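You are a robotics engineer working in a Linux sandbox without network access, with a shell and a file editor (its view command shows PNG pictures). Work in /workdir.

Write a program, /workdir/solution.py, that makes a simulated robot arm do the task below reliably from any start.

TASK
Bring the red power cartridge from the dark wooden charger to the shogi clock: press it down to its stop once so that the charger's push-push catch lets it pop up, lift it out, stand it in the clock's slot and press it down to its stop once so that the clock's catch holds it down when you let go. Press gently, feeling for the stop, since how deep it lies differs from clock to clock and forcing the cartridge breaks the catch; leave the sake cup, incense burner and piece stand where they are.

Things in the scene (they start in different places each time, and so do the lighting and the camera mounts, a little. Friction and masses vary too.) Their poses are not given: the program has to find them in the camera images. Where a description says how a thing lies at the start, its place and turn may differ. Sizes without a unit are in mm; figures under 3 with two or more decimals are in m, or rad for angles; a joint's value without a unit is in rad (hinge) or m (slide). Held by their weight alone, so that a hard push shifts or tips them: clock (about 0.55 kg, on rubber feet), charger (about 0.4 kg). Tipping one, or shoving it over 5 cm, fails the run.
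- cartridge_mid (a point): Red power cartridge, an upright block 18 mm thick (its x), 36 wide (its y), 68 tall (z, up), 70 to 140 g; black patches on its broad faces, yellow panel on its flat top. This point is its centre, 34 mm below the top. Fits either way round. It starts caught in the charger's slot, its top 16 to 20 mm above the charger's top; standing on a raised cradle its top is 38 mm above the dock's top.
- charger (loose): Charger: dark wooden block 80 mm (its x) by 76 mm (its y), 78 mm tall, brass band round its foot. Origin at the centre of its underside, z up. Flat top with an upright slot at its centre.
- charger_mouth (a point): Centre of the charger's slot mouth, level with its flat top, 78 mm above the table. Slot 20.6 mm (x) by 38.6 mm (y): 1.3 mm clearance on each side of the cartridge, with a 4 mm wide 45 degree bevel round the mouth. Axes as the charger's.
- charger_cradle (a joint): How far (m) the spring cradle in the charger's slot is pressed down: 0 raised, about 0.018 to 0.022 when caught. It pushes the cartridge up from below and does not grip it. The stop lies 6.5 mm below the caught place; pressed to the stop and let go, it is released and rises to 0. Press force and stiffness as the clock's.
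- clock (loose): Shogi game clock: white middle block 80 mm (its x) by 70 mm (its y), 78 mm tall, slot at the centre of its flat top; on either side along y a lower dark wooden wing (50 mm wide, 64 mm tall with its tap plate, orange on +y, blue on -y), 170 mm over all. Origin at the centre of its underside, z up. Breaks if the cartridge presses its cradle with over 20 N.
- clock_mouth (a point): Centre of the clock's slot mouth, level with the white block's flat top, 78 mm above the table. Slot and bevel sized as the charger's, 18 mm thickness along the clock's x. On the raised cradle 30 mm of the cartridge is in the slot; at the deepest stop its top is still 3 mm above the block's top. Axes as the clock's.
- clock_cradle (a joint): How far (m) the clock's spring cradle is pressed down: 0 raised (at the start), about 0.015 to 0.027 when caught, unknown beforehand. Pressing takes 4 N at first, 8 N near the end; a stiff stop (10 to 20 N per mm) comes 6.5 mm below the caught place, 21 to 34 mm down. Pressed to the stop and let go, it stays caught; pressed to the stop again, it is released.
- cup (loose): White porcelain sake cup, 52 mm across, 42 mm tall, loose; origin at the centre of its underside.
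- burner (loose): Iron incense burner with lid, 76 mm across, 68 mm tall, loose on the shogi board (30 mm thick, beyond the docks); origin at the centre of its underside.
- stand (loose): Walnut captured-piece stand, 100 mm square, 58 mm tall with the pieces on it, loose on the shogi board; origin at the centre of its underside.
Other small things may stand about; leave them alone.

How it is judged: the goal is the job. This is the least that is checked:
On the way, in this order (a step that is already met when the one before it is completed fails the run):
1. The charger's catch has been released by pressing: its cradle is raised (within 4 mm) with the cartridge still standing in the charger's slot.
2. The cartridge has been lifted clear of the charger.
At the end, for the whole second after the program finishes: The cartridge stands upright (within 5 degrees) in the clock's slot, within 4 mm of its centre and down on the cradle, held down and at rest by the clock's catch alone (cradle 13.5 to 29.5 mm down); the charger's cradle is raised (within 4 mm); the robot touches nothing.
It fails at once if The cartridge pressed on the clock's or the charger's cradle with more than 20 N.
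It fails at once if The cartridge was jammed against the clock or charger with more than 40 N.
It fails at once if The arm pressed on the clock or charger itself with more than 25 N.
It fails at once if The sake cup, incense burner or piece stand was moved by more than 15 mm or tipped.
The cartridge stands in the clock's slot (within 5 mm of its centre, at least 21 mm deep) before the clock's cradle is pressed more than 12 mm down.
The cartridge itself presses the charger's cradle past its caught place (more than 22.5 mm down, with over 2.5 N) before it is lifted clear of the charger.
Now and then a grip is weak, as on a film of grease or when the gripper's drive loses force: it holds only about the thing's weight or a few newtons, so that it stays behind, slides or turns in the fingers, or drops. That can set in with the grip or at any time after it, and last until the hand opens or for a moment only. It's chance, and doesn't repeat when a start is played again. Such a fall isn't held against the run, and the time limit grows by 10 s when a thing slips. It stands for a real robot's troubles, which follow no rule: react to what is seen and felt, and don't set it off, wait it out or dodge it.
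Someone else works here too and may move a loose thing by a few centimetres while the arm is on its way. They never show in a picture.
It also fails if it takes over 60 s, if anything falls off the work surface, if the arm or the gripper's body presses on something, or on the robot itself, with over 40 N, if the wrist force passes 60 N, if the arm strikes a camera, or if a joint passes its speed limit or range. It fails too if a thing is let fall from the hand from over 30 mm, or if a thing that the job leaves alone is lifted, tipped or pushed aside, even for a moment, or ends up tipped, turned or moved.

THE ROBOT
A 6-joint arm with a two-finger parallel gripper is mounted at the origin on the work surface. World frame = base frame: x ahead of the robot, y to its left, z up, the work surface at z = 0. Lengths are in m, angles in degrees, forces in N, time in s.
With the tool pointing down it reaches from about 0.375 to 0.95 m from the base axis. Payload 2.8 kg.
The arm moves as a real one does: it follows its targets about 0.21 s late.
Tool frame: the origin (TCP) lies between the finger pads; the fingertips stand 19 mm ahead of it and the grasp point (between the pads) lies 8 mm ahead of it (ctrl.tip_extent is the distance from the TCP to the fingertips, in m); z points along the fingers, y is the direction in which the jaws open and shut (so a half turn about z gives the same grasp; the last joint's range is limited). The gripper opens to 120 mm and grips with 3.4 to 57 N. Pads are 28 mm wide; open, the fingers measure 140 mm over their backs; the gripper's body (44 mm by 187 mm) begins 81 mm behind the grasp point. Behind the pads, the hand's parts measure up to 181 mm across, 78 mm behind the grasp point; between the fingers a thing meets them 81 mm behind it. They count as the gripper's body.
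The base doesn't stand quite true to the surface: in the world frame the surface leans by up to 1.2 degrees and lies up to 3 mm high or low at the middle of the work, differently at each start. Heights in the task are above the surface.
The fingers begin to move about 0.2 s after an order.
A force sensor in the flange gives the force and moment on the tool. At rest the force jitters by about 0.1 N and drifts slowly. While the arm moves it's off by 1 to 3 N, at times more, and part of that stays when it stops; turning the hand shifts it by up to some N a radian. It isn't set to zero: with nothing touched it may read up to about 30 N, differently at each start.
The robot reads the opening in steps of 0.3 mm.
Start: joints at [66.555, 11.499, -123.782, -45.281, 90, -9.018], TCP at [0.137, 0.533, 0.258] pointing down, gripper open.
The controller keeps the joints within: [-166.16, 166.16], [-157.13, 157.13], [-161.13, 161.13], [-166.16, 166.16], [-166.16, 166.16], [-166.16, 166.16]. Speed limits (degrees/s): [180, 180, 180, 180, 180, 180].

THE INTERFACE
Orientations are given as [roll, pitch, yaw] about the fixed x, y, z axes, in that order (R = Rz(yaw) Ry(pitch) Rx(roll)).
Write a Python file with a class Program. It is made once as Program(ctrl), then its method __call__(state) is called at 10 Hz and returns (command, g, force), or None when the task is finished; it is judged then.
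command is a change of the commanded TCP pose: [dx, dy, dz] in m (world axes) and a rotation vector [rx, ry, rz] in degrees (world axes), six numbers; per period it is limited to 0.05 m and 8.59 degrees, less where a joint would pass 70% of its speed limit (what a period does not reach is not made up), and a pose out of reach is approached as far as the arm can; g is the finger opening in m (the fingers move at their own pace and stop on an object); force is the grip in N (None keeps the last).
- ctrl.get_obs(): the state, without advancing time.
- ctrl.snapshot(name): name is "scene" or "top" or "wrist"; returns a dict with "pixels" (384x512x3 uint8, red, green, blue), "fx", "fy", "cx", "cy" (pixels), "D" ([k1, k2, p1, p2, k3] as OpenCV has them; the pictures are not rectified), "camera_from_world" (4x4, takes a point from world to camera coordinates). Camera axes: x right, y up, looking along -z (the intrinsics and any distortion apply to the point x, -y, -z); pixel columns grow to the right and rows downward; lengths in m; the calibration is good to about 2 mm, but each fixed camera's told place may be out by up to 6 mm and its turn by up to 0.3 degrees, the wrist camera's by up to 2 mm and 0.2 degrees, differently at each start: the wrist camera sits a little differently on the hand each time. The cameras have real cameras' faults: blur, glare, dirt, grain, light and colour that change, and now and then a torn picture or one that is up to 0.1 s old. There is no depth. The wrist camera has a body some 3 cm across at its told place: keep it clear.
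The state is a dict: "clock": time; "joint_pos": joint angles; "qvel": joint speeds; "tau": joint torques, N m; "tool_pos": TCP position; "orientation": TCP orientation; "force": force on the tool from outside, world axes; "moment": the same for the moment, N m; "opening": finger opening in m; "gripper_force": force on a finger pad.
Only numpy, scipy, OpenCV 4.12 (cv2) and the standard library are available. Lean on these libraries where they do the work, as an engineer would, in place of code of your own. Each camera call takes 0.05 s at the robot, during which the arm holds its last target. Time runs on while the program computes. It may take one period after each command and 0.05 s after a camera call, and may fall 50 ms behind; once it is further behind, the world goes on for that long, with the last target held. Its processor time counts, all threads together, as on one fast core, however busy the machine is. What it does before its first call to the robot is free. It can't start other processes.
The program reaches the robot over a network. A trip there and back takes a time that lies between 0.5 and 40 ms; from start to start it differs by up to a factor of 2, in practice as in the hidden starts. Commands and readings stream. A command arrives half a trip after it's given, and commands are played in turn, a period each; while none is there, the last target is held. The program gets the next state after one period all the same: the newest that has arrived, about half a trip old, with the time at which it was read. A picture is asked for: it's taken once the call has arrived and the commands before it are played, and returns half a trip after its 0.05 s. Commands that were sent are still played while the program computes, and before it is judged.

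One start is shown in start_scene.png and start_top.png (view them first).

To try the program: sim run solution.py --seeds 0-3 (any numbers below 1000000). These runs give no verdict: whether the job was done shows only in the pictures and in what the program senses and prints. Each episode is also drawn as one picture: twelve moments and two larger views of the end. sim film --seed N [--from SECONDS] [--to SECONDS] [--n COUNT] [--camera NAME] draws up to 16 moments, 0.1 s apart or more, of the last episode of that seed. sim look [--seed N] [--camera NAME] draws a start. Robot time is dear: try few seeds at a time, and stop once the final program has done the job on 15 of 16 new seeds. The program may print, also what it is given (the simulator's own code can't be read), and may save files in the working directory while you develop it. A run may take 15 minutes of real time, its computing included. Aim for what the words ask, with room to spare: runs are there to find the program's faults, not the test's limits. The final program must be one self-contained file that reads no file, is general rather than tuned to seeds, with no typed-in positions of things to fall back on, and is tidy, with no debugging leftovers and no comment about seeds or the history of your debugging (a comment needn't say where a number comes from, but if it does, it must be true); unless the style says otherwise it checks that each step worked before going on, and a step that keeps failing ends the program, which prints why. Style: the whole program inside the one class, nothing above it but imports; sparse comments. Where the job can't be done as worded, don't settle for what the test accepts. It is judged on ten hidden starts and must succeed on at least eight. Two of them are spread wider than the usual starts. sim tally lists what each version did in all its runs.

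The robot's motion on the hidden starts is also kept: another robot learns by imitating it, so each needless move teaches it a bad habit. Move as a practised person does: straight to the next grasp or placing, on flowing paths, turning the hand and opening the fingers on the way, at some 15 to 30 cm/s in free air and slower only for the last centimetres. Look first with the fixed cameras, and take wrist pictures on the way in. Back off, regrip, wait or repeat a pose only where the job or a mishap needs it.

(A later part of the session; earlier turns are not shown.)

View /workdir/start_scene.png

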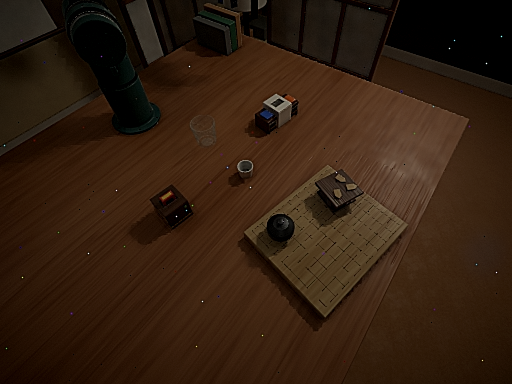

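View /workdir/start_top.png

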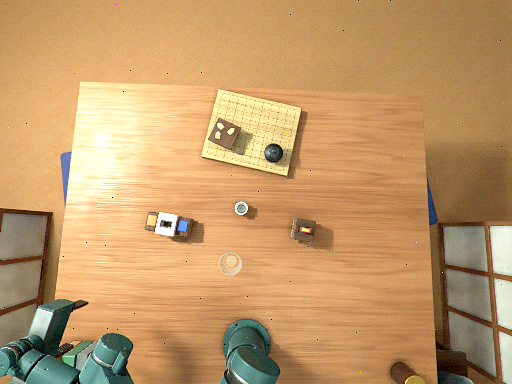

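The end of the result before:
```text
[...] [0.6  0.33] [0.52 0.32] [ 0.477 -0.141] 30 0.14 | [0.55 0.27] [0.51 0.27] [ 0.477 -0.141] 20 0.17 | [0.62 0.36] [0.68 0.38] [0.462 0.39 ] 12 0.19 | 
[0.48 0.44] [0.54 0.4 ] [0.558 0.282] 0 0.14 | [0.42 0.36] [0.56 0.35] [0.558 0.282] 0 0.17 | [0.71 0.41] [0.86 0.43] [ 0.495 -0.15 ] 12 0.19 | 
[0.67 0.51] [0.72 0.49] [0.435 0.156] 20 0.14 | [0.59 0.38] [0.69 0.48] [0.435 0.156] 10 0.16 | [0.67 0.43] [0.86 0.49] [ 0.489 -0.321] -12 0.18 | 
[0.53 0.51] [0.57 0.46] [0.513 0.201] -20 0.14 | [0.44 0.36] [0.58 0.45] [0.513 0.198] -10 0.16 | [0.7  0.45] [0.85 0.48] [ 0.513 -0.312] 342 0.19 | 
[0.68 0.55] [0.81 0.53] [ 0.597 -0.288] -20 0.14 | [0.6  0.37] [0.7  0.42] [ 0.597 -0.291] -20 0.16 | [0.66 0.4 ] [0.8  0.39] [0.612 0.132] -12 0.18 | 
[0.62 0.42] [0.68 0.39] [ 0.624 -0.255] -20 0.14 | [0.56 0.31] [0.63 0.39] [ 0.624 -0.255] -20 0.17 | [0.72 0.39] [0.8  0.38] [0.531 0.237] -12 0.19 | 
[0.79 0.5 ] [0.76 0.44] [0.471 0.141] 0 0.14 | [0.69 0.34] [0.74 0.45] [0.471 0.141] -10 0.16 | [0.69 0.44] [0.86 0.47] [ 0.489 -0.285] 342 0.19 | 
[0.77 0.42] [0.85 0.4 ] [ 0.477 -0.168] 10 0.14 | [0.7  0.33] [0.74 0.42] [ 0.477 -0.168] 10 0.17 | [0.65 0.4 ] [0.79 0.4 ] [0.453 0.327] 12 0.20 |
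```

```bash
cd /workdir; (sed '/^if __name__/,$d' vis.py; cat <<'E'
import pickle,time
class Program(V):
    def __init__(s,ctrl):
        s.c=ctrl; s.gen=s.run(); s.log=[]; s.pics=[]; s.g=.12; s.f=20
    def __call__(s,st):
        s.st=st
        r=next(s.gen,None)
        s.log.append((st,s.p.copy(),s.R.as_matrix(),s.g))
        if r is None: pickle.dump((s.log,s.pics),open('/workdir/data/probe_%d.pkl'%time.time_ns(),'wb'))
        return r
    def step(s,p,R):
        c=np.r_[p-s.p,(R*s.R.inv()).as_rotvec(degrees=True)]; s.p=p;s.R=R
        return c,s.g,s.f
    def move(s,p,R,T):
        p0,R0=s.p,s.R; w=(R*R0.inv()).as_rotvec(); n=int(T*10)
        for i in range(1,n+1):
            u=i/n;u=u*u*(3-2*u)
            yield s.step(p0+(p-p0)*u,Rot.from_rotvec(w*u)*R0)
    def snap(s): s.pics.append((s.st,s.c.snapshot('wrist'),s.c.get_obs()))
    def run(s):
        s.p=np.array([.137,.533,.258]); s.R=Rot.from_euler('xyz',[180,0,75.573],degrees=True)
        sh=[s.c.snapshot(n) for n in('top','scene')]
        _,ch,a=s.survey(sh,s.CHARGER,.05,180)[0][0]
        _,ck,b=s.survey(sh,s.CLOCK,.08,360)[0][0]
        print(ch,a,ck,b)
        Z=np.array([0,0,1.])
        R=Rot.from_euler('xyz',[np.pi,0,b+np.pi/2]); s.g=.018
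        yield from s.move(ck+Z*.14,R,2); s.snap()
        yield from s.move(s.p,R,.8); s.snap()
        yield from s.move(ck+Z*.07,R,.8); s.snap()
        yield from s.move(s.p,R,.8); s.snap()
        yield from s.move(ck+Z*.12,R,.6)
        R=Rot.from_euler('xyz',[np.pi,0,a+np.pi/2]); s.g=0
        yield from s.move(ch+Z*.12,R,2.2); s.snap()
        yield from s.move(s.p,R,.8); s.snap()
        yield from s.move(ch+Z*.055,R,.8); s.snap()
        yield from s.move(s.p,R,.8); s.snap()
        f0=s.st['force'].copy()
        for i in range(200):
            f=s.st['force'][2]-f0[2]
            if f>12: break
            yield s.step(s.p-Z*(.0006 if f<1.5 else .00015),R)
        yield from s.move(s.p,R,.6)
        yield from s.move(s.p+Z*.04,R,2.5)
        s.g=.05
        yield from s.move(s.p,R,.8); s.snap()
E
) > probe.py; sim run probe.py --seeds 1
```

```text
seed 1: ran (23.26 s, 0.28 s of it while the program computed)
  peaks (forces smoothed over 0.04 s; joint_speed as a share of its limit): {'wrist_N': 16.52, 'joint_speed': 0.33}
  printed:
    [ 0.411 -0.192  0.078] 0.0 [0.387 0.249 0.078] 0.31415926535897926
seed 1 drawn, picture: /workdir/pics/film_17_1.png
1 run
```

```bash
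cd /workdir; cat > show.py <<'E'
import pickle,glob,cv2,numpy as np
from scipy.spatial.transform import Rotation as Rot
np.set_printoptions(precision=2,suppress=True,linewidth=200)
log,pics=pickle.load(open(sorted(glob.glob('data/probe_*'))[-1],'rb'))
for st,p,R,g in log:
    e=(Rot.from_euler('xyz',st['orientation'],degrees=True)*Rot.from_matrix(R).inv()).as_rotvec(degrees=True)
    print('%.2f'%st['clock'],'%.2f'%(p[2]*1000),st['tool_pos']*1000,(st['tool_pos']-p)*1000,e,st['force'],'%.1f %.1f'%(st['opening']*1000,st['gripper_force']))
ims=[p[1]['pixels'][...,::-1] for p in pics]
cv2.imwrite('t.png',np.vstack([np.hstack(ims[i:i+3]) for i in range(0,9,3)]))
np.set_printoptions(precision=4)
for a,s,b in pics:
    T=np.eye(4);T[:3,:3]=Rot.from_euler('xyz',b['orientation'],degrees=True).as_matrix();T[:3,3]=b['tool_pos']
    X=np.linalg.inv(s['camera_from_world']@T);print(a['clock'],b['clock'],X[:3,3],Rot.from_matrix(X[:3,:3]).as_euler('xyz',degrees=True))
E
python3 show.py
```

View /workdir/t.png

```text
0.00 257.71 [135.04 528.32 250.75] [-3.77 -2.62 -6.96] [-0.87  0.38 -0.23] [ 0.64 -4.76 -2.08] 120.0 0.0
0.49 256.88 [135.07 528.37 250.82] [-8.93  3.33 -6.06] [-0.86  0.37 -0.9 ] [ 0.69 -4.52 -1.91] 120.0 0.0
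0.59 255.57 [135.16 528.64 251.19] [-17.02  12.89  -4.38] [-0.82  0.35 -1.84] [ 0.64 -4.3  -1.32] 120.0 0.0
0.69 253.84 [137.87 527.73 252.22] [-25.13  24.27  -1.62] [-0.67  0.29 -2.8 ] [ 0.43 -3.85 -2.42] 104.5 0.0
0.79 251.75 [144.06 523.48 254.26] [-32.    34.85   2.51] [-0.27  0.13 -3.83] [ 0.22 -3.33 -1.34] 77.4 0.0
0.89 249.36 [152.15 514.26 253.28] [-38.85  42.61   3.92] [-0.25  0.13 -4.79] [ 0.43 -3.87 -1.6 ] 49.1 0.0
0.99 246.73 [162.74 502.56 251.78] [-44.7   49.58   5.05] [-0.24  0.12 -5.59] [ 0.67 -3.85 -1.52] 23.9 0.0
1.09 243.92 [175.56 488.38 249.93] [-49.44  55.35   6.01] [-0.23  0.13 -6.24] [-0.03 -3.31 -1.29] 18.7 0.0
1.19 240.99 [190.24 472.01 247.73] [-53.07  59.78   6.74] [-0.21  0.13 -6.74] [ 0.34 -3.61 -1.98] 18.1 0.0
1.29 238.00 [206.47 453.92 245.32] [-55.53  62.92   7.32] [-0.2   0.13 -7.09] [ 0.82 -3.52 -0.44] 18.1 0.0
1.39 235.01 [223.83 434.5  242.7 ] [-56.85  64.73   7.69] [-0.18  0.13 -7.3 ] [ 1.85 -3.31 -1.6 ] 18.1 0.0
1.49 232.08 [241.94 414.18 239.93] [-57.06  65.22   7.85] [-0.16  0.13 -7.34] [ 1.14 -3.08 -1.2 ] 18.1 0.0
1.59 229.27 [260.44 393.39 237.09] [-56.12  64.37   7.82] [-0.14  0.13 -7.25] [ 0.73 -2.13 -2.27] 18.1 0.0
1.69 226.64 [278.93 372.51 234.21] [-54.07  62.17   7.57] [-0.13  0.13 -7.  ] [ 1.27 -3.46 -1.7 ] 18.1 0.0
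1.79 224.25 [297.04 352.   231.38] [-50.9   58.62   7.13] [-0.12  0.13 -6.61] [ 0.49 -2.3  -1.17] 18.1 0.0
1.89 222.16 [314.39 332.2  228.96] [-46.61  53.66   6.8 ] [-0.09  0.1  -6.06] [ 1.59 -3.28 -1.02] 18.1 0.0
1.99 220.43 [331.04 313.9  228.27] [-40.77  47.64   7.84] [ 0.06 -0.1  -5.37] [ 1.69 -2.8  -1.68] 18.1 0.0
2.09 219.12 [346.34 297.25 227.53] [-33.66  40.3    8.41] [ 0.17 -0.29 -4.51] [ 2.54 -2.76 -1.81] 18.1 0.0
2.19 218.29 [359.15 282.23 225.4 ] [-26.03  31.17   7.11] [ 0.15 -0.28 -3.51] [ 2.78 -1.98 -2.05] 18.1 0.0
2.29 218.00 [369.64 269.65 223.43] [-17.36  20.65   5.43] [ 0.12 -0.26 -2.36] [ 2.92 -2.29 -1.01] 18.1 0.0
2.39 218.00 [377.04 259.82 221.42] [-9.96 10.82  3.42] [ 0.07 -0.17 -1.31] [ 2.55 -2.42 -1.19] 18.1 0.0
2.56 218.00 [383.45 251.02 219.02] [-3.55  2.02  1.02] [ 0.02 -0.06 -0.35] [ 2.17 -2.15 -1.79] 18.1 0.0
2.66 218.00 [384.49 249.26 217.69] [-2.51  0.26 -0.31] [-0.03  0.06 -0.12] [ 2.05 -2.52 -1.39] 18.1 0.0
2.76 218.00 [384.9  248.6  216.94] [-2.1  -0.4  -1.06] [-0.05  0.12 -0.03] [ 1.78 -2.41 -1.4 ] 18.1 0.0
2.86 218.00 [385.06 248.34 216.54] [-1.94 -0.66 -1.46] [-0.06  0.16  0.01] [ 1.68 -2.15 -2.14] 18.1 0.0
2.96 218.00 [386.01 248.54 217.04] [-0.99 -0.46 -0.96] [-0.03  0.08  0.02] [ 1.43 -2.37 -1.36] 18.1 0.0
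3.06 218.00 [386.37 248.58 217.15] [-0.63 -0.42 -0.85] [-0.02  0.07  0.01] [ 1.94 -2.52 -1.48] 18.1 0.0
3.16 218.00 [386.56 248.59 217.21] [-0.44 -0.41 -0.79] [-0.02  0.06  0.01] [ 1.81 -2.47 -1.71] 18.1 0.0
3.26 214.99 [386.83 248.65 217.4 ] [-0.17 -0.35  2.41] [0.   0.01 0.01] [ 2.01 -2.34 -1.69] 18.1 0.0
3.42 207.06 [387.03 248.7  217.57] [ 0.03 -0.3  10.51] [ 0.01 -0.02  0.  ] [ 1.9  -2.15 -1.55] 18.1 0.0
3.52 195.85 [387.81 248.99 217.21] [ 0.81 -0.01 21.36] [ 0.05 -0.13  0.  ] [ 1.53 -2.49 -1.51] 18.1 0.0
3.62 183.00 [389.95 249.86 215.06] [ 2.95  0.86 32.06] [ 0.15 -0.38  0.  ] [ 2.23 -2.77 -1.72] 18.1 0.0
3.72 170.15 [391.06 250.33 208.36] [ 4.06  1.33 38.21] [ 0.2  -0.49  0.  ] [ 2.23 -2.59 -0.99] 18.1 0.0
3.82 158.94 [390.61 250.14 197.37] [ 3.61  1.14 38.43] [ 0.15 -0.37  0.  ] [ 2.71 -2.43 -1.5 ] 18.1 0.0
3.92 151.01 [390.75 250.18 185.3 ] [ 3.75  1.18 34.3 ] [ 0.14 -0.34  0.  ] [ 1.61 -2.22 -1.67] 18.1 0.0
4.02 148.00 [390.68 250.16 173.02] [ 3.68  1.16 25.02] [ 0.12 -0.29  0.  ] [ 1.84 -2.34 -1.7 ] 18.1 0.0
4.12 148.00 [390.51 250.09 162.2 ] [ 3.51  1.09 14.2 ] [ 0.1  -0.23  0.  ] [ 2.63 -2.63 -1.22] 18.1 0.0
4.28 148.00 [389.5  249.65 151.34] [2.5  0.65 3.34] [ 0.05 -0.12 -0.  ] [ 2.09 -2.4  -1.83] 18.1 0.0
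4.38 148.00 [388.62 249.34 149.27] [1.62 0.34 1.27] [ 0.05 -0.1   0.  ] [ 2.07 -2.27 -1.5 ] 18.1 0.0
4.48 148.00 [388.2  249.16 148.65] [1.2  0.16 0.65] [ 0.05 -0.12  0.  ] [ 1.99 -2.57 -1.39] 18.1 0.0
4.58 148.00 [387.82 249.01 148.3 ] [0.82 0.01 0.3 ] [ 0.04 -0.1  -0.  ] [ 2.18 -2.55 -1.3 ] 18.1 0.0
4.68 148.00 [387.52 248.89 148.03] [ 0.52 -0.11  0.03] [ 0.03 -0.07  0.  ] [ 2.25 -2.35 -1.52] 18.1 0.0
4.78 148.00 [387.33 248.82 147.84] [ 0.33 -0.18 -0.16] [ 0.02 -0.05  0.  ] [ 2.19 -2.39 -1.61] 18.1 0.0
4.88 148.00 [387.21 248.77 147.72] [ 0.21 -0.23 -0.28] [ 0.02 -0.03  0.  ] [ 2.13 -2.59 -1.56] 18.1 0.0
4.98 151.70 [387.13 248.74 147.63] [ 0.13 -0.26 -4.07] [ 0.01 -0.02  0.  ] [ 1.96 -2.97 -1.22] 18.1 0.0
5.14 160.96 [387.06 248.7  147.56] [  0.06  -0.3  -13.4 ] [ 0.   -0.01  0.  ] [ 2.24 -2.74 -1.2 ] 18.1 0.0
5.24 173.00 [387.07 248.7  147.59] [  0.07  -0.3  -25.41] [ 0.01 -0.01 -0.  ] [ 2.02 -2.33 -1.6 ] 18.1 0.0
5.34 185.04 [385.17 248.   150.08] [ -1.83  -1.   -34.96] [-0.11  0.31  0.  ] [ 1.94 -2.54 -2.26] 18.1 0.0
5.44 194.30 [383.25 247.24 157.68] [ -3.75  -1.76 -36.62] [-0.18  0.46  0.01] [ 2.06 -2.73 -2.11] 18.1 0.0
5.54 198.00 [383.31 247.23 168.28] [ -3.69  -1.77 -29.72] [-0.16  0.42  0.  ] [ 3.   -2.49 -1.53] 18.1 0.0
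5.64 198.00 [383.79 247.4  179.22] [ -3.36   1.05 -18.78] [-0.12  0.31  0.11] [ 2.5  -2.55 -2.15] 18.1 0.0
5.74 198.00 [384.04 247.51 187.62] [ -3.52   8.78 -10.38] [-0.09  0.23  0.42] [ 1.99 -2.38 -1.46] 18.1 0.0
5.84 198.00 [384.79 246.85 192.55] [-3.42 20.21 -5.45] [-0.06  0.19  0.89] [ 2.47 -2.45 -1.62] 18.1 0.0
5.94 198.00 [386.2  243.66 195.17] [-2.89 33.09 -2.83] [-0.03  0.12  1.41] [ 1.21 -1.9  -2.19] 5.0 0.0
6.04 198.00 [390.7  237.52 198.91] [ 0.54 46.5   0.91] [ 0.12 -0.31  1.89] [ 3.1  -1.97 -0.46] 0.6 0.0
6.14 198.00 [390.   225.21 198.04] [-1.39 56.72  0.04] [ 0.03 -0.05  2.33] [ 2.04 -1.53 -1.7 ] 0.6 0.0
6.24 198.00 [389.47 209.12 196.94] [-3.27 65.65 -1.06] [-0.05  0.23  2.71] [ 1.91 -1.44 -1.08] 0.6 0.0
6.34 198.00 [390.06 190.02 196.48] [-4.15 73.55 -1.52] [-0.08  0.39  3.04] [ 1.18 -2.11 -2.43] 0.6 0.0
6.44 198.00 [391.65 168.15 196.75] [-4.11 80.18 -1.25] [-0.05  0.35  3.31] [ 2.66 -1.83 -1.57] 0.6 0.0
6.54 198.00 [393.12 143.74 196.78] [-4.25 85.25 -1.22] [-0.03  0.35  3.52] [ 1.92 -1.58 -1.71] 0.6 0.0
6.64 198.00 [394.77 117.31 196.89] [-4.23 88.81 -1.11] [-0.01  0.33  3.66] [ 1.74 -2.68 -1.5 ] 0.6 0.0
6.74 198.00 [396.42  89.36 196.94] [-4.21 90.84 -1.06] [0.01 0.32 3.73] [ 1.99 -3.55 -0.85] 0.6 0.0
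6.84 198.00 [398.09  60.4  196.97] [-4.15 91.38 -1.03] [0.03 0.31 3.74] [ 1.78 -2.06 -3.09] 0.6 0.0
6.94 198.00 [399.74  30.91 197.  ] [-4.04 90.38 -1.  ] [0.05 0.3  3.69] [ 1.51 -2.2  -1.23] 0.6 0.0
7.04 198.00 [400.96   1.37 197.06] [-4.3  87.84 -0.94] [0.07 0.29 3.56] [ 2.64 -2.74 -1.91] 0.6 0.0
7.14 198.00 [400.08 -27.02 197.  ] [-6.54 84.47 -1.  ] [0.08 0.3  3.38] [ 1.25 -2.36 -1.52] 0.6 0.0
7.24 198.00 [401.53 -54.97 197.75] [-6.32 79.05 -0.25] [0.05 0.15 3.14] [ 1.51 -3.76 -2.4 ] 0.6 0.0
7.34 198.00 [403.55 -81.92 198.47] [-5.35 71.65  0.47] [-0.01 -0.01  2.83] [ 1.04 -3.45 -1.53] 0.6 0.0
7.44 198.00 [ 405.42 -107.07  199.18] [-4.36 62.57  1.18] [-0.1  -0.18  2.46] [ 1.29 -2.99 -1.07] 0.6 0.0
7.54 198.00 [ 406.61 -129.63  199.33] [-3.83 52.09  1.33] [-0.13 -0.2   2.03] [ 0.96 -3.59 -1.48] 0.6 0.0
7.64 198.00 [ 407.4  -149.19  199.26] [-3.45 40.16  1.26] [-0.13 -0.18  1.53] [ 1.22 -3.96 -1.27] 0.6 0.0
7.74 198.00 [ 408.09 -165.38  199.23] [-2.91 26.62  1.23] [-0.13 -0.17  0.98] [ 1.31 -4.3  -0.33] 0.6 0.0
7.84 198.00 [ 409.24 -177.92  198.87] [-1.76 14.08  0.87] [-0.11 -0.13  0.49] [ 1.06 -3.09 -1.3 ] 0.6 0.0
8.01 198.00 [ 410.29 -188.75  197.9 ] [-0.71  3.25 -0.1 ] [-0.03 -0.03  0.1 ] [ 1.56 -3.56 -1.25] 0.6 0.0
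8.11 198.00 [ 410.55 -190.72  197.61] [-0.45  1.28 -0.39] [-0.01 -0.    0.06] [ 1.62 -3.49 -1.4 ] 0.6 0.0
8.21 198.00 [ 410.74 -191.48  197.51] [-0.26  0.52 -0.49] [0.   0.01 0.04] [ 1.5  -3.15 -1.56] 0.6 0.0
8.31 198.00 [ 410.87 -191.84  197.5 ] [-0.13  0.16 -0.5 ] [0.   0.01 0.03] [ 1.48 -3.18 -1.17] 0.6 0.0
8.41 198.00 [ 410.95 -192.04  197.51] [-0.05 -0.04 -0.49] [-0.    0.    0.03] [ 1.47 -3.19 -1.34] 0.6 0.0
8.51 198.00 [ 410.97 -192.16  197.5 ] [-0.03 -0.16 -0.5 ] [-0.    0.    0.02] [ 1.47 -3.47 -1.2 ] 0.6 0.0
8.61 198.00 [ 410.97 -192.25  197.49] [-0.03 -0.25 -0.51] [-0.    0.    0.01] [ 1.46 -3.26 -1.22] 0.6 0.0
8.71 195.21 [ 410.98 -192.29  197.49] [-0.02 -0.29  2.28] [-0.  0.  0.] [ 1.44 -3.49 -1.38] 0.6 0.0
8.87 187.84 [ 411.01 -192.32  197.5 ] [ 0.01 -0.32  9.66] [-0.  0.  0.] [ 1.23 -3.31 -1.04] 0.6 0.0
8.97 177.43 [ 410.71 -192.1   196.14] [-0.29 -0.1  18.7 ] [0.1  0.14 0.  ] [ 1.34 -3.66 -1.1 ] 0.6 0.0
9.07 165.50 [ 411.83 -192.9   193.3 ] [ 0.83 -0.9  27.8 ] [0.05 0.08 0.01] [ 1.28 -3.43 -1.43] 0.6 0.0
9.17 153.57 [ 414.   -194.55  188.31] [ 3.   -2.55 34.74] [-0.18 -0.24  0.  ] [ 1.53 -4.23 -0.48] 0.6 0.0
9.27 143.16 [ 413.43 -194.11  177.89] [ 2.43 -2.11 34.74] [-0.08 -0.11  0.  ] [ 1.45 -3.3  -1.5 ] 0.6 0.0
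9.37 135.79 [ 413.56 -194.22  166.72] [ 2.56 -2.22 30.92] [-0.07 -0.09  0.  ] [ 1.61 -4.32 -1.07] 0.6 0.0
9.47 133.00 [ 413.5  -194.16  155.29] [ 2.5  -2.16 22.29] [-0.04 -0.05  0.  ] [ 1.63 -3.48 -1.52] 0.6 0.0
9.57 133.00 [ 413.35 -194.05  145.23] [ 2.35 -2.05 12.23] [0. 0. 0.] [ 1.81 -3.56 -1.11] 0.6 0.0
9.73 133.00 [ 412.57 -193.49  135.39] [ 1.57 -1.49  2.39] [ 0.02  0.03 -0.  ] [ 1.7  -3.6  -1.23] 0.6 0.0
9.83 133.00 [ 412.05 -193.1   133.75] [ 1.05 -1.1   0.75] [-0.01 -0.    0.  ] [ 1.46 -3.8  -1.17] 0.6 0.0
9.93 133.00 [ 411.81 -192.93  133.32] [ 0.81 -0.93  0.32] [-0.04 -0.04  0.  ] [ 1.51 -3.53 -1.25] 0.6 0.0
10.03 133.00 [ 411.57 -192.75  133.08] [ 0.57 -0.75  0.08] [-0.04 -0.05  0.  ] [ 1.4  -3.85 -1.32] 0.6 0.0
10.13 133.00 [ 411.36 -192.59  132.89] [ 0.36 -0.59 -0.11] [-0.03 -0.03  0.  ] [ 1.27 -3.91 -1.17] 0.6 0.0
10.23 133.00 [ 411.22 -192.49  132.76] [ 0.22 -0.49 -0.24] [-0.02 -0.02  0.  ] [ 1.49 -4.01 -1.14] 0.6 0.0
10.33 133.00 [ 411.15 -192.44  132.67] [ 0.15 -0.44 -0.33] [-0.01 -0.01 -0.  ] [ 1.59 -3.9  -1.45] 0.6 0.0
10.43 132.40 [ 411.09 -192.4   132.6 ] [ 0.09 -0.4   0.2 ] [-0.01 -0.01  0.  ] [ 1.7  -3.94 -0.97] 0.6 0.0
10.59 131.80 [ 411.06 -192.38  132.56] [ 0.06 -0.38  0.76] [-0.01 -0.01  0.  ] [ 1.48 -3.89 -1.32] 0.6 0.0
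10.69 131.20 [ 411.08 -192.4   132.39] [ 0.08 -0.4   1.19] [-0.01 -0.01  0.  ] [ 1.64 -4.04 -1.26] 0.6 0.0
10.79 130.60 [ 411.02 -192.36  131.87] [ 0.02 -0.36  1.27] [-0. -0.  0.] [ 1.74 -3.95 -1.03] 0.6 0.0
10.89 130.00 [ 411.02 -192.35  131.32] [ 0.02 -0.35  1.32] [-0.  0.  0.] [ 1.79 -3.68 -1.25] 0.6 0.0
10.99 129.40 [ 411.02 -192.35  130.73] [ 0.02 -0.35  1.33] [-0.  0. -0.] [ 2.08 -3.91 -1.36] 0.6 0.0
11.09 128.80 [ 411.01 -192.34  130.13] [ 0.01 -0.34  1.33] [-0.  0.  0.] [ 1.72 -3.93 -1.31] 0.6 0.0
11.19 128.20 [ 411.03 -192.36  129.57] [ 0.03 -0.36  1.37] [-0. -0.  0.] [ 1.72 -3.6  -1.18] 0.6 0.0
11.29 127.60 [ 411.03 -192.36  128.96] [ 0.03 -0.36  1.36] [-0.  0.  0.] [ 1.96 -4.02 -1.26] 0.6 0.0
11.39 127.00 [ 411.01 -192.34  128.34] [ 0.01 -0.34  1.34] [-0.  0.  0.] [ 2.08 -3.86 -1.42] 0.6 0.0
11.49 126.40 [ 411.03 -192.35  127.76] [ 0.03 -0.35  1.36] [-0. -0.  0.] [ 1.86 -3.98 -1.4 ] 0.6 0.0
11.59 125.80 [ 411.02 -192.35  127.15] [ 0.02 -0.35  1.35] [-0.  0.  0.] [ 1.61 -4.03 -1.27] 0.6 0.0
11.69 125.20 [ 411.02 -192.37  126.56] [ 0.02 -0.37  1.36] [-0.  0. -0.] [ 1.6  -3.94 -1.47] 0.6 0.0
11.79 124.60 [ 411.06 -192.37  125.98] [ 0.06 -0.37  1.38] [-0. -0.  0.] [ 1.73 -3.93 -1.51] 0.6 0.0
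11.89 124.00 [ 411.02 -192.35  125.35] [ 0.02 -0.35  1.35] [-0.  0. -0.] [ 1.86 -3.95 -1.31] 0.6 0.0
11.99 123.40 [ 411.04 -192.35  124.76] [ 0.04 -0.35  1.36] [-0. -0.  0.] [ 2.01 -4.38 -1.18] 0.6 0.0
12.09 122.80 [ 411.04 -192.35  124.16] [ 0.04 -0.35  1.36] [-0. -0.  0.] [ 1.91 -4.11 -1.29] 0.6 0.0
12.19 122.20 [ 411.03 -192.34  123.55] [ 0.03 -0.34  1.35] [-0.  0.  0.] [ 1.63 -3.85 -1.18] 0.6 0.0
12.29 121.60 [ 411.03 -192.34  122.95] [ 0.03 -0.34  1.35] [-0.  0.  0.] [ 1.78 -3.86 -0.94] 0.6 0.0
12.39 121.00 [ 411.03 -192.36  122.37] [ 0.03 -0.36  1.37] [-0. -0.  0.] [ 1.86 -4.11 -1.29] 0.6 0.0
12.49 120.40 [ 411.03 -192.36  121.77] [ 0.03 -0.36  1.37] [-0. -0.  0.] [ 1.51 -3.83 -0.71] 0.6 0.0
12.59 119.80 [ 411.02 -192.34  121.15] [ 0.02 -0.34  1.35] [-0.  0.  0.] [ 1.66 -3.29 -0.85] 0.6 0.0
12.69 119.20 [ 411.03 -192.34  120.56] [ 0.03 -0.34  1.36] [-0.  0.  0.] [ 1.31 -3.44 -0.48] 0.6 0.0
12.79 118.60 [ 411.03 -192.35  119.95] [ 0.03 -0.35  1.35] [-0.  0.  0.] [ 1.25 -3.55 -0.81] 0.6 0.0
12.89 118.45 [ 411.37 -192.48  119.74] [ 0.37 -0.48  1.29] [-0.04 -0.07  0.  ] [ 0.99 -2.91  2.06] 0.6 1.6
12.99 118.30 [ 411.59 -192.56  119.37] [ 0.59 -0.56  1.07] [-0.05 -0.12  0.01] [ 0.72 -2.39  4.27] 0.6 2.6
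13.09 118.15 [ 411.57 -192.57  118.89] [ 0.57 -0.57  0.74] [-0.05 -0.11  0.  ] [ 0.64 -2.1   4.07] 0.6 2.7
13.19 118.00 [ 411.62 -192.57  118.64] [ 0.62 -0.57  0.64] [-0.05 -0.12  0.  ] [ 0.39 -2.39  4.08] 0.6 2.7
13.29 117.85 [ 411.63 -192.59  118.46] [ 0.63 -0.59  0.61] [-0.05 -0.12  0.01] [ 0.39 -2.22  4.37] 0.6 2.7
13.39 117.70 [ 411.64 -192.6   118.3 ] [ 0.64 -0.6   0.6 ] [-0.05 -0.12  0.01] [ 0.49 -2.2   4.27] 0.6 2.7
13.49 117.55 [ 411.66 -192.58  118.14] [ 0.66 -0.58  0.59] [-0.05 -0.13  0.01] [ 0.53 -2.2   4.33] 0.6 2.7
13.59 117.40 [ 411.66 -192.6   117.98] [ 0.66 -0.6   0.58] [-0.05 -0.12  0.  ] [ 0.73 -2.41  4.6 ] 0.6 2.7
13.69 117.25 [ 411.68 -192.59  117.85] [ 0.68 -0.59  0.6 ] [-0.05 -0.13  0.01] [ 0.63 -2.18  4.4 ] 0.6 2.7
13.79 117.10 [ 411.68 -192.6   117.7 ] [ 0.68 -0.6   0.6 ] [-0.05 -0.13  0.  ] [ 0.74 -2.    4.12] 0.6 2.7
13.89 116.95 [ 411.69 -192.63  117.55] [ 0.69 -0.63  0.6 ] [-0.05 -0.13  0.  ] [ 0.69 -2.16  4.06] 0.6 2.7
13.99 116.80 [ 411.7  -192.62  117.41] [ 0.7  -0.62  0.61] [-0.06 -0.13  0.  ] [ 0.87 -2.14  4.32] 0.6 2.7
14.09 116.65 [ 411.7  -192.59  117.25] [ 0.7  -0.59  0.6 ] [-0.05 -0.13  0.01] [ 0.4  -2.13  4.51] 0.6 2.7
14.19 116.50 [ 411.72 -192.63  117.13] [ 0.72 -0.63  0.63] [-0.06 -0.14  0.  ] [ 0.55 -2.08  4.6 ] 0.6 2.7
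14.29 116.35 [ 411.74 -192.64  116.98] [ 0.74 -0.64  0.63] [-0.06 -0.14  0.  ] [ 0.7  -1.67  4.54] 0.6 2.7
14.39 116.20 [ 411.75 -192.63  116.83] [ 0.75 -0.63  0.63] [-0.06 -0.14  0.01] [ 0.6  -2.05  4.26] 0.6 2.8
14.49 116.05 [ 411.75 -192.64  116.69] [ 0.75 -0.64  0.64] [-0.05 -0.14  0.01] [ 0.53 -2.06  4.62] 0.6 2.8
14.59 115.90 [ 411.78 -192.64  116.55] [ 0.78 -0.64  0.65] [-0.06 -0.14  0.01] [ 0.55 -1.92  4.29] 0.6 2.8
14.69 115.75 [ 411.78 -192.63  116.39] [ 0.78 -0.63  0.64] [-0.05 -0.14  0.01] [ 0.49 -2.16  4.14] 0.6 2.8
14.79 115.60 [ 411.77 -192.64  116.25] [ 0.77 -0.64  0.65] [-0.06 -0.14  0.01] [ 0.55 -2.1   4.51] 0.6 2.8
14.89 115.45 [ 411.85 -192.67  116.16] [ 0.85 -0.67  0.71] [-0.06 -0.15  0.01] [ 0.51 -1.81  4.56] 0.6 3.0
14.99 115.30 [ 411.87 -192.67  116.03] [ 0.87 -0.67  0.73] [-0.06 -0.16  0.01] [ 0.41 -1.63  4.87] 0.6 3.0
15.09 115.15 [ 411.88 -192.67  115.89] [ 0.88 -0.67  0.74] [-0.06 -0.16  0.01] [ 0.34 -2.    5.1 ] 0.6 3.0
15.19 115.00 [ 411.89 -192.69  115.75] [ 0.89 -0.69  0.75] [-0.07 -0.16  0.01] [ 0.22 -2.    4.81] 0.6 3.1
15.29 114.85 [ 411.9  -192.69  115.6 ] [ 0.9  -0.69  0.75] [-0.06 -0.16  0.01] [ 0.42 -1.96  4.92] 0.6 3.1
15.39 114.70 [ 411.9  -192.68  115.45] [ 0.9  -0.68  0.75] [-0.06 -0.16  0.01] [ 0.25 -1.96  4.92] 0.6 3.1
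15.49 114.55 [ 411.91 -192.7   115.31] [ 0.91 -0.7   0.76] [-0.06 -0.17  0.01] [ 0.46 -1.99  4.89] 0.6 3.1
15.59 114.40 [ 411.9  -192.69  115.15] [ 0.9  -0.69  0.75] [-0.06 -0.16  0.01] [ 0.35 -2.    4.8 ] 0.6 3.1
15.69 114.25 [ 411.92 -192.7   115.01] [ 0.92 -0.7   0.76] [-0.07 -0.17  0.01] [ 0.54 -1.97  4.76] 0.6 3.1
15.79 114.10 [ 411.94 -192.71  114.88] [ 0.94 -0.71  0.78] [-0.07 -0.17  0.01] [ 0.41 -1.96  4.9 ] 0.6 3.1
15.89 113.95 [ 411.94 -192.71  114.71] [ 0.94 -0.71  0.76] [-0.07 -0.17  0.01] [ 0.11 -1.88  4.63] 0.6 3.1
15.99 113.80 [ 411.94 -192.71  114.58] [ 0.94 -0.71  0.78] [-0.07 -0.17  0.01] [ 0.26 -2.1   4.86] 0.6 3.1
16.09 113.65 [ 411.94 -192.71  114.42] [ 0.94 -0.71  0.77] [-0.07 -0.17  0.01] [-0.07 -2.06  4.84] 0.6 3.1
16.19 113.50 [ 411.96 -192.72  114.28] [ 0.96 -0.72  0.78] [-0.07 -0.17  0.01] [ 0.22 -2.07  5.07] 0.6 3.1
16.29 113.35 [ 411.97 -192.73  114.14] [ 0.97 -0.73  0.79] [-0.07 -0.17  0.01] [ 0.15 -1.86  5.16] 0.6 3.2
16.39 113.20 [ 411.98 -192.74  114.  ] [ 0.98 -0.74  0.8 ] [-0.07 -0.17  0.01] [-0.02 -1.85  5.01] 0.6 3.2
16.49 113.05 [ 412.   -192.72  113.85] [ 1.   -0.72  0.8 ] [-0.07 -0.18  0.01] [-0.15 -1.84  5.34] 0.6 3.2
16.59 112.90 [ 412.   -192.73  113.71] [ 1.   -0.73  0.81] [-0.07 -0.18  0.01] [ 0.08 -1.96  5.09] 0.6 3.2
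16.69 112.75 [ 412.   -192.73  113.55] [ 1.   -0.73  0.8 ] [-0.07 -0.18  0.01] [ 0.11 -2.04  5.42] 0.6 3.2
16.79 112.60 [ 412.02 -192.74  113.42] [ 1.02 -0.74  0.82] [-0.07 -0.18  0.01] [-0.11 -1.84  5.31] 0.6 3.2
16.89 112.45 [ 412.02 -192.75  113.27] [ 1.02 -0.75  0.82] [-0.07 -0.18  0.01] [ 0.21 -1.8   5.23] 0.6 3.2
16.99 112.30 [ 412.02 -192.75  113.12] [ 1.02 -0.75  0.82] [-0.07 -0.18  0.01] [ 0.01 -1.97  5.18] 0.6 3.2
17.09 112.15 [ 412.05 -192.76  112.98] [ 1.05 -0.76  0.83] [-0.07 -0.18  0.01] [-0.07 -2.05  5.23] 0.6 3.2
17.19 112.00 [ 412.03 -192.75  112.82] [ 1.03 -0.75  0.82] [-0.07 -0.18  0.01] [-0.05 -1.63  5.18] 0.6 3.2
17.29 111.85 [ 412.05 -192.74  112.69] [ 1.05 -0.74  0.84] [-0.07 -0.19  0.01] [ 0.02 -1.91  5.43] 0.6 3.4
17.39 111.70 [ 412.15 -192.78  112.64] [ 1.15 -0.78  0.94] [-0.08 -0.21  0.01] [ 0.07 -1.75  6.12] 0.6 3.7
17.49 111.55 [ 412.23 -192.8   112.59] [ 1.23 -0.8   1.04] [-0.09 -0.23  0.01] [ 0.11 -1.47  6.89] 0.6 4.0
17.59 111.40 [ 412.35 -192.84  112.55] [ 1.35 -0.84  1.15] [-0.1  -0.25  0.01] [-0.11 -1.09  7.59] 0.6 4.4
17.69 111.25 [ 412.45 -192.88  112.53] [ 1.45 -0.88  1.28] [-0.1  -0.28  0.01] [-0.22 -0.73  8.03] 0.6 4.7
17.79 111.10 [ 412.47 -192.91  112.45] [ 1.47 -0.91  1.35] [-0.11 -0.28  0.01] [-0.82 -0.52  9.28] 0.6 5.3
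17.89 110.95 [ 412.48 -192.94  112.39] [ 1.48 -0.94  1.44] [-0.13 -0.29  0.01] [-1.61 -0.13 10.73] 0.6 5.8
17.99 110.95 [ 412.5  -192.96  112.32] [ 1.5  -0.96  1.37] [-0.14 -0.3   0.01] [-2.2   0.31 11.57] 0.6 6.4
18.09 110.95 [ 412.52 -193.    112.27] [ 1.52 -1.    1.32] [-0.15 -0.31  0.01] [-2.68  0.34 13.07] 0.6 7.0
18.19 110.95 [ 412.51 -193.    112.2 ] [ 1.51 -1.    1.25] [-0.16 -0.31  0.01] [-3.3   0.72 13.85] 0.6 7.4
18.29 110.95 [ 412.47 -192.98  112.22] [ 1.47 -0.98  1.27] [-0.16 -0.33  0.01] [-2.09 -0.06 12.87] 0.6 7.0
18.39 110.95 [ 412.47 -192.95  112.19] [ 1.47 -0.95  1.24] [-0.16 -0.33  0.01] [-1.95  0.01 12.8 ] 0.6 7.1
18.49 110.95 [ 412.49 -192.97  112.22] [ 1.49 -0.97  1.27] [-0.17 -0.33  0.01] [-2.29  0.19 13.24] 0.6 7.1
18.59 111.14 [ 412.48 -192.98  112.21] [ 1.48 -0.98  1.07] [-0.17 -0.33  0.01] [-2.26  0.19 13.19] 0.6 7.1
18.69 111.68 [ 412.49 -192.97  112.21] [ 1.49 -0.97  0.53] [-0.17 -0.33  0.01] [-1.96  0.13 12.99] 0.6 7.1
18.79 112.54 [ 412.49 -192.99  112.2 ] [ 1.49 -0.99 -0.34] [-0.16 -0.33  0.01] [-2.31  0.01 13.11] 0.6 7.1
18.89 113.69 [ 412.49 -192.97  112.21] [ 1.49 -0.97 -1.48] [-0.17 -0.33  0.01] [-2.21  0.1  13.06] 0.6 7.1
18.99 115.11 [ 412.48 -192.96  112.2 ] [ 1.48 -0.96 -2.91] [-0.16 -0.33  0.01] [-2.07  0.26 13.12] 0.6 7.1
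19.09 116.76 [ 412.48 -192.97  112.2 ] [ 1.48 -0.97 -4.55] [-0.16 -0.33  0.01] [-2.24  0.06 13.22] 0.6 7.1
19.19 118.60 [ 412.38 -192.84  112.55] [ 1.38 -0.84 -6.05] [-0.12 -0.29  0.01] [ 0.16 -1.31  7.29] 0.6 4.2
19.29 120.62 [ 411.61 -192.6   113.05] [ 0.61 -0.6  -7.56] [-0.06 -0.13  0.01] [ 0.78 -2.31  3.34] 0.6 2.6
19.39 122.77 [ 411.56 -192.55  114.59] [ 0.56 -0.55 -8.18] [-0.06 -0.12  0.01] [ 1.01 -2.73  3.1 ] 0.6 2.5
19.49 125.03 [ 411.45 -192.52  116.32] [ 0.45 -0.52 -8.71] [-0.05 -0.1   0.  ] [ 0.9  -2.87  3.11] 0.6 2.4
19.59 127.37 [ 411.31 -192.49  118.23] [ 0.31 -0.49 -9.14] [-0.05 -0.08  0.  ] [ 0.68 -3.24  2.47] 0.6 2.2
19.69 129.75 [ 410.9  -192.33  120.21] [-0.1  -0.33 -9.55] [-0.01  0.    0.  ] [ 1.01 -4.16  1.93] 0.6 1.8
19.79 132.15 [ 410.72 -192.26  123.08] [-0.28 -0.26 -9.07] [-0.02  0.02  0.  ] [ 1.86 -4.54  1.32] 0.6 1.8
19.89 134.53 [ 410.48 -192.16  125.86] [-0.52 -0.16 -8.67] [-0.02  0.05 -0.  ] [ 1.68 -4.21  1.  ] 0.6 1.6
19.99 136.87 [ 410.19 -191.99  128.4 ] [-0.81  0.01 -8.47] [-0.    0.07 -0.  ] [ 1.82 -4.92  0.67] 0.6 1.3
20.09 139.13 [ 409.91 -191.73  130.78] [-1.09  0.27 -8.35] [ 0.03  0.1  -0.  ] [ 2.04 -4.61  0.1 ] 0.6 1.2
20.19 141.28 [ 409.5  -191.45  132.96] [-1.5   0.55 -8.32] [ 0.06  0.15 -0.  ] [ 1.87 -4.5   0.38] 0.6 1.1
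20.29 143.30 [ 409.2  -191.21  135.07] [-1.8   0.79 -8.23] [ 0.1   0.19 -0.  ] [ 1.81 -4.26 -0.6 ] 0.6 1.0
20.39 145.14 [ 409.97 -191.71  137.79] [-1.03  0.29 -7.35] [ 0.05  0.11 -0.  ] [ 2.31 -4.46  0.01] 0.6 0.9
20.49 146.79 [ 409.71 -191.32  139.45] [-1.29  0.68 -7.34] [0.14 0.18 0.01] [ 1.65 -3.44 -2.54] 0.6 0.0
20.59 148.21 [ 410.09 -191.64  141.78] [-0.91  0.36 -6.43] [0.09 0.13 0.  ] [ 1.76 -4.31 -1.62] 0.6 0.0
20.69 149.36 [ 410.47 -191.94  143.94] [-0.53  0.06 -5.42] [0.05 0.08 0.  ] [ 1.42 -4.27 -1.58] 0.6 0.0
20.79 150.22 [ 410.67 -192.07  145.77] [-0.33 -0.07 -4.46] [0.03 0.05 0.  ] [ 1.37 -3.73 -1.37] 0.6 0.0
20.89 150.76 [ 410.79 -192.17  147.29] [-0.21 -0.17 -3.47] [0.02 0.03 0.  ] [ 1.25 -4.2  -2.12] 0.6 0.0
20.99 150.95 [ 410.88 -192.23  148.52] [-0.12 -0.23 -2.43] [0.01 0.02 0.  ] [ 1.72 -3.79 -2.16] 0.6 0.0
21.09 150.95 [ 410.93 -192.27  149.44] [-0.07 -0.27 -1.51] [0.   0.01 0.  ] [ 1.64 -3.96 -1.97] 0.6 0.0
21.19 150.95 [ 410.96 -192.29  150.01] [-0.04 -0.29 -0.94] [0. 0. 0.] [ 1.77 -3.81 -1.93] 0.6 0.0
21.29 150.95 [ 410.97 -192.3   150.26] [-0.03 -0.3  -0.69] [0.   0.01 0.  ] [ 1.87 -3.84 -1.86] 0.6 0.0
21.39 150.95 [ 410.96 -192.32  150.35] [-0.04 -0.32 -0.6 ] [0.   0.01 0.  ] [ 1.62 -3.93 -2.  ] 16.1 0.0
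21.49 150.95 [ 410.97 -192.32  150.4 ] [-0.03 -0.32 -0.55] [ 0.    0.01 -0.  ] [ 1.59 -3.83 -2.07] 41.8 0.0
21.59 150.95 [ 410.98 -192.3   150.4 ] [-0.02 -0.3  -0.55] [0.   0.01 0.  ] [ 1.84 -3.81 -1.89] 49.1 0.0
21.69 150.95 [ 410.99 -192.32  150.42] [-0.01 -0.32 -0.53] [0.   0.01 0.  ] [ 1.59 -3.55 -1.85] 49.9 0.0
21.79 150.95 [ 410.99 -192.32  150.42] [-0.01 -0.32 -0.53] [0.   0.01 0.  ] [ 1.81 -3.59 -2.06] 49.9 0.0
21.89 150.95 [ 411.   -192.33  150.44] [-0.   -0.33 -0.51] [0. 0. 0.] [ 1.71 -3.91 -2.16] 49.9 0.0
2.3917 2.4583 [ 0.0782 -0.0062 -0.1449] [164.7282   0.0466  90.3979]
3.2583 3.3167 [ 0.0735 -0.0052 -0.1439] [164.7232  -0.0291  89.9744]
4.1167 4.1833 [ 0.0735 -0.0049 -0.1489] [164.7292   0.0457  89.973 ]
4.9833 5.0417 [ 0.0735 -0.0051 -0.1441] [164.7219  -0.0011  89.9748]
7.8417 7.9083 [ 0.0785 -0.0059 -0.1444] [164.6973   0.0304  89.7929]
8.7083 8.7667 [ 0.0735 -0.0051 -0.144 ] [164.722   -0.0037  89.9739]
9.5667 9.6333 [ 0.0734 -0.005  -0.1485] [164.7      0.0316  89.9734]
10.4333 10.4917 [ 0.0735 -0.005  -0.1441] [164.7222  -0.0001  89.9765]
21.8917 21.9583 [ 0.0735 -0.0051 -0.144 ] [164.7237  -0.0032  89.9752]
```

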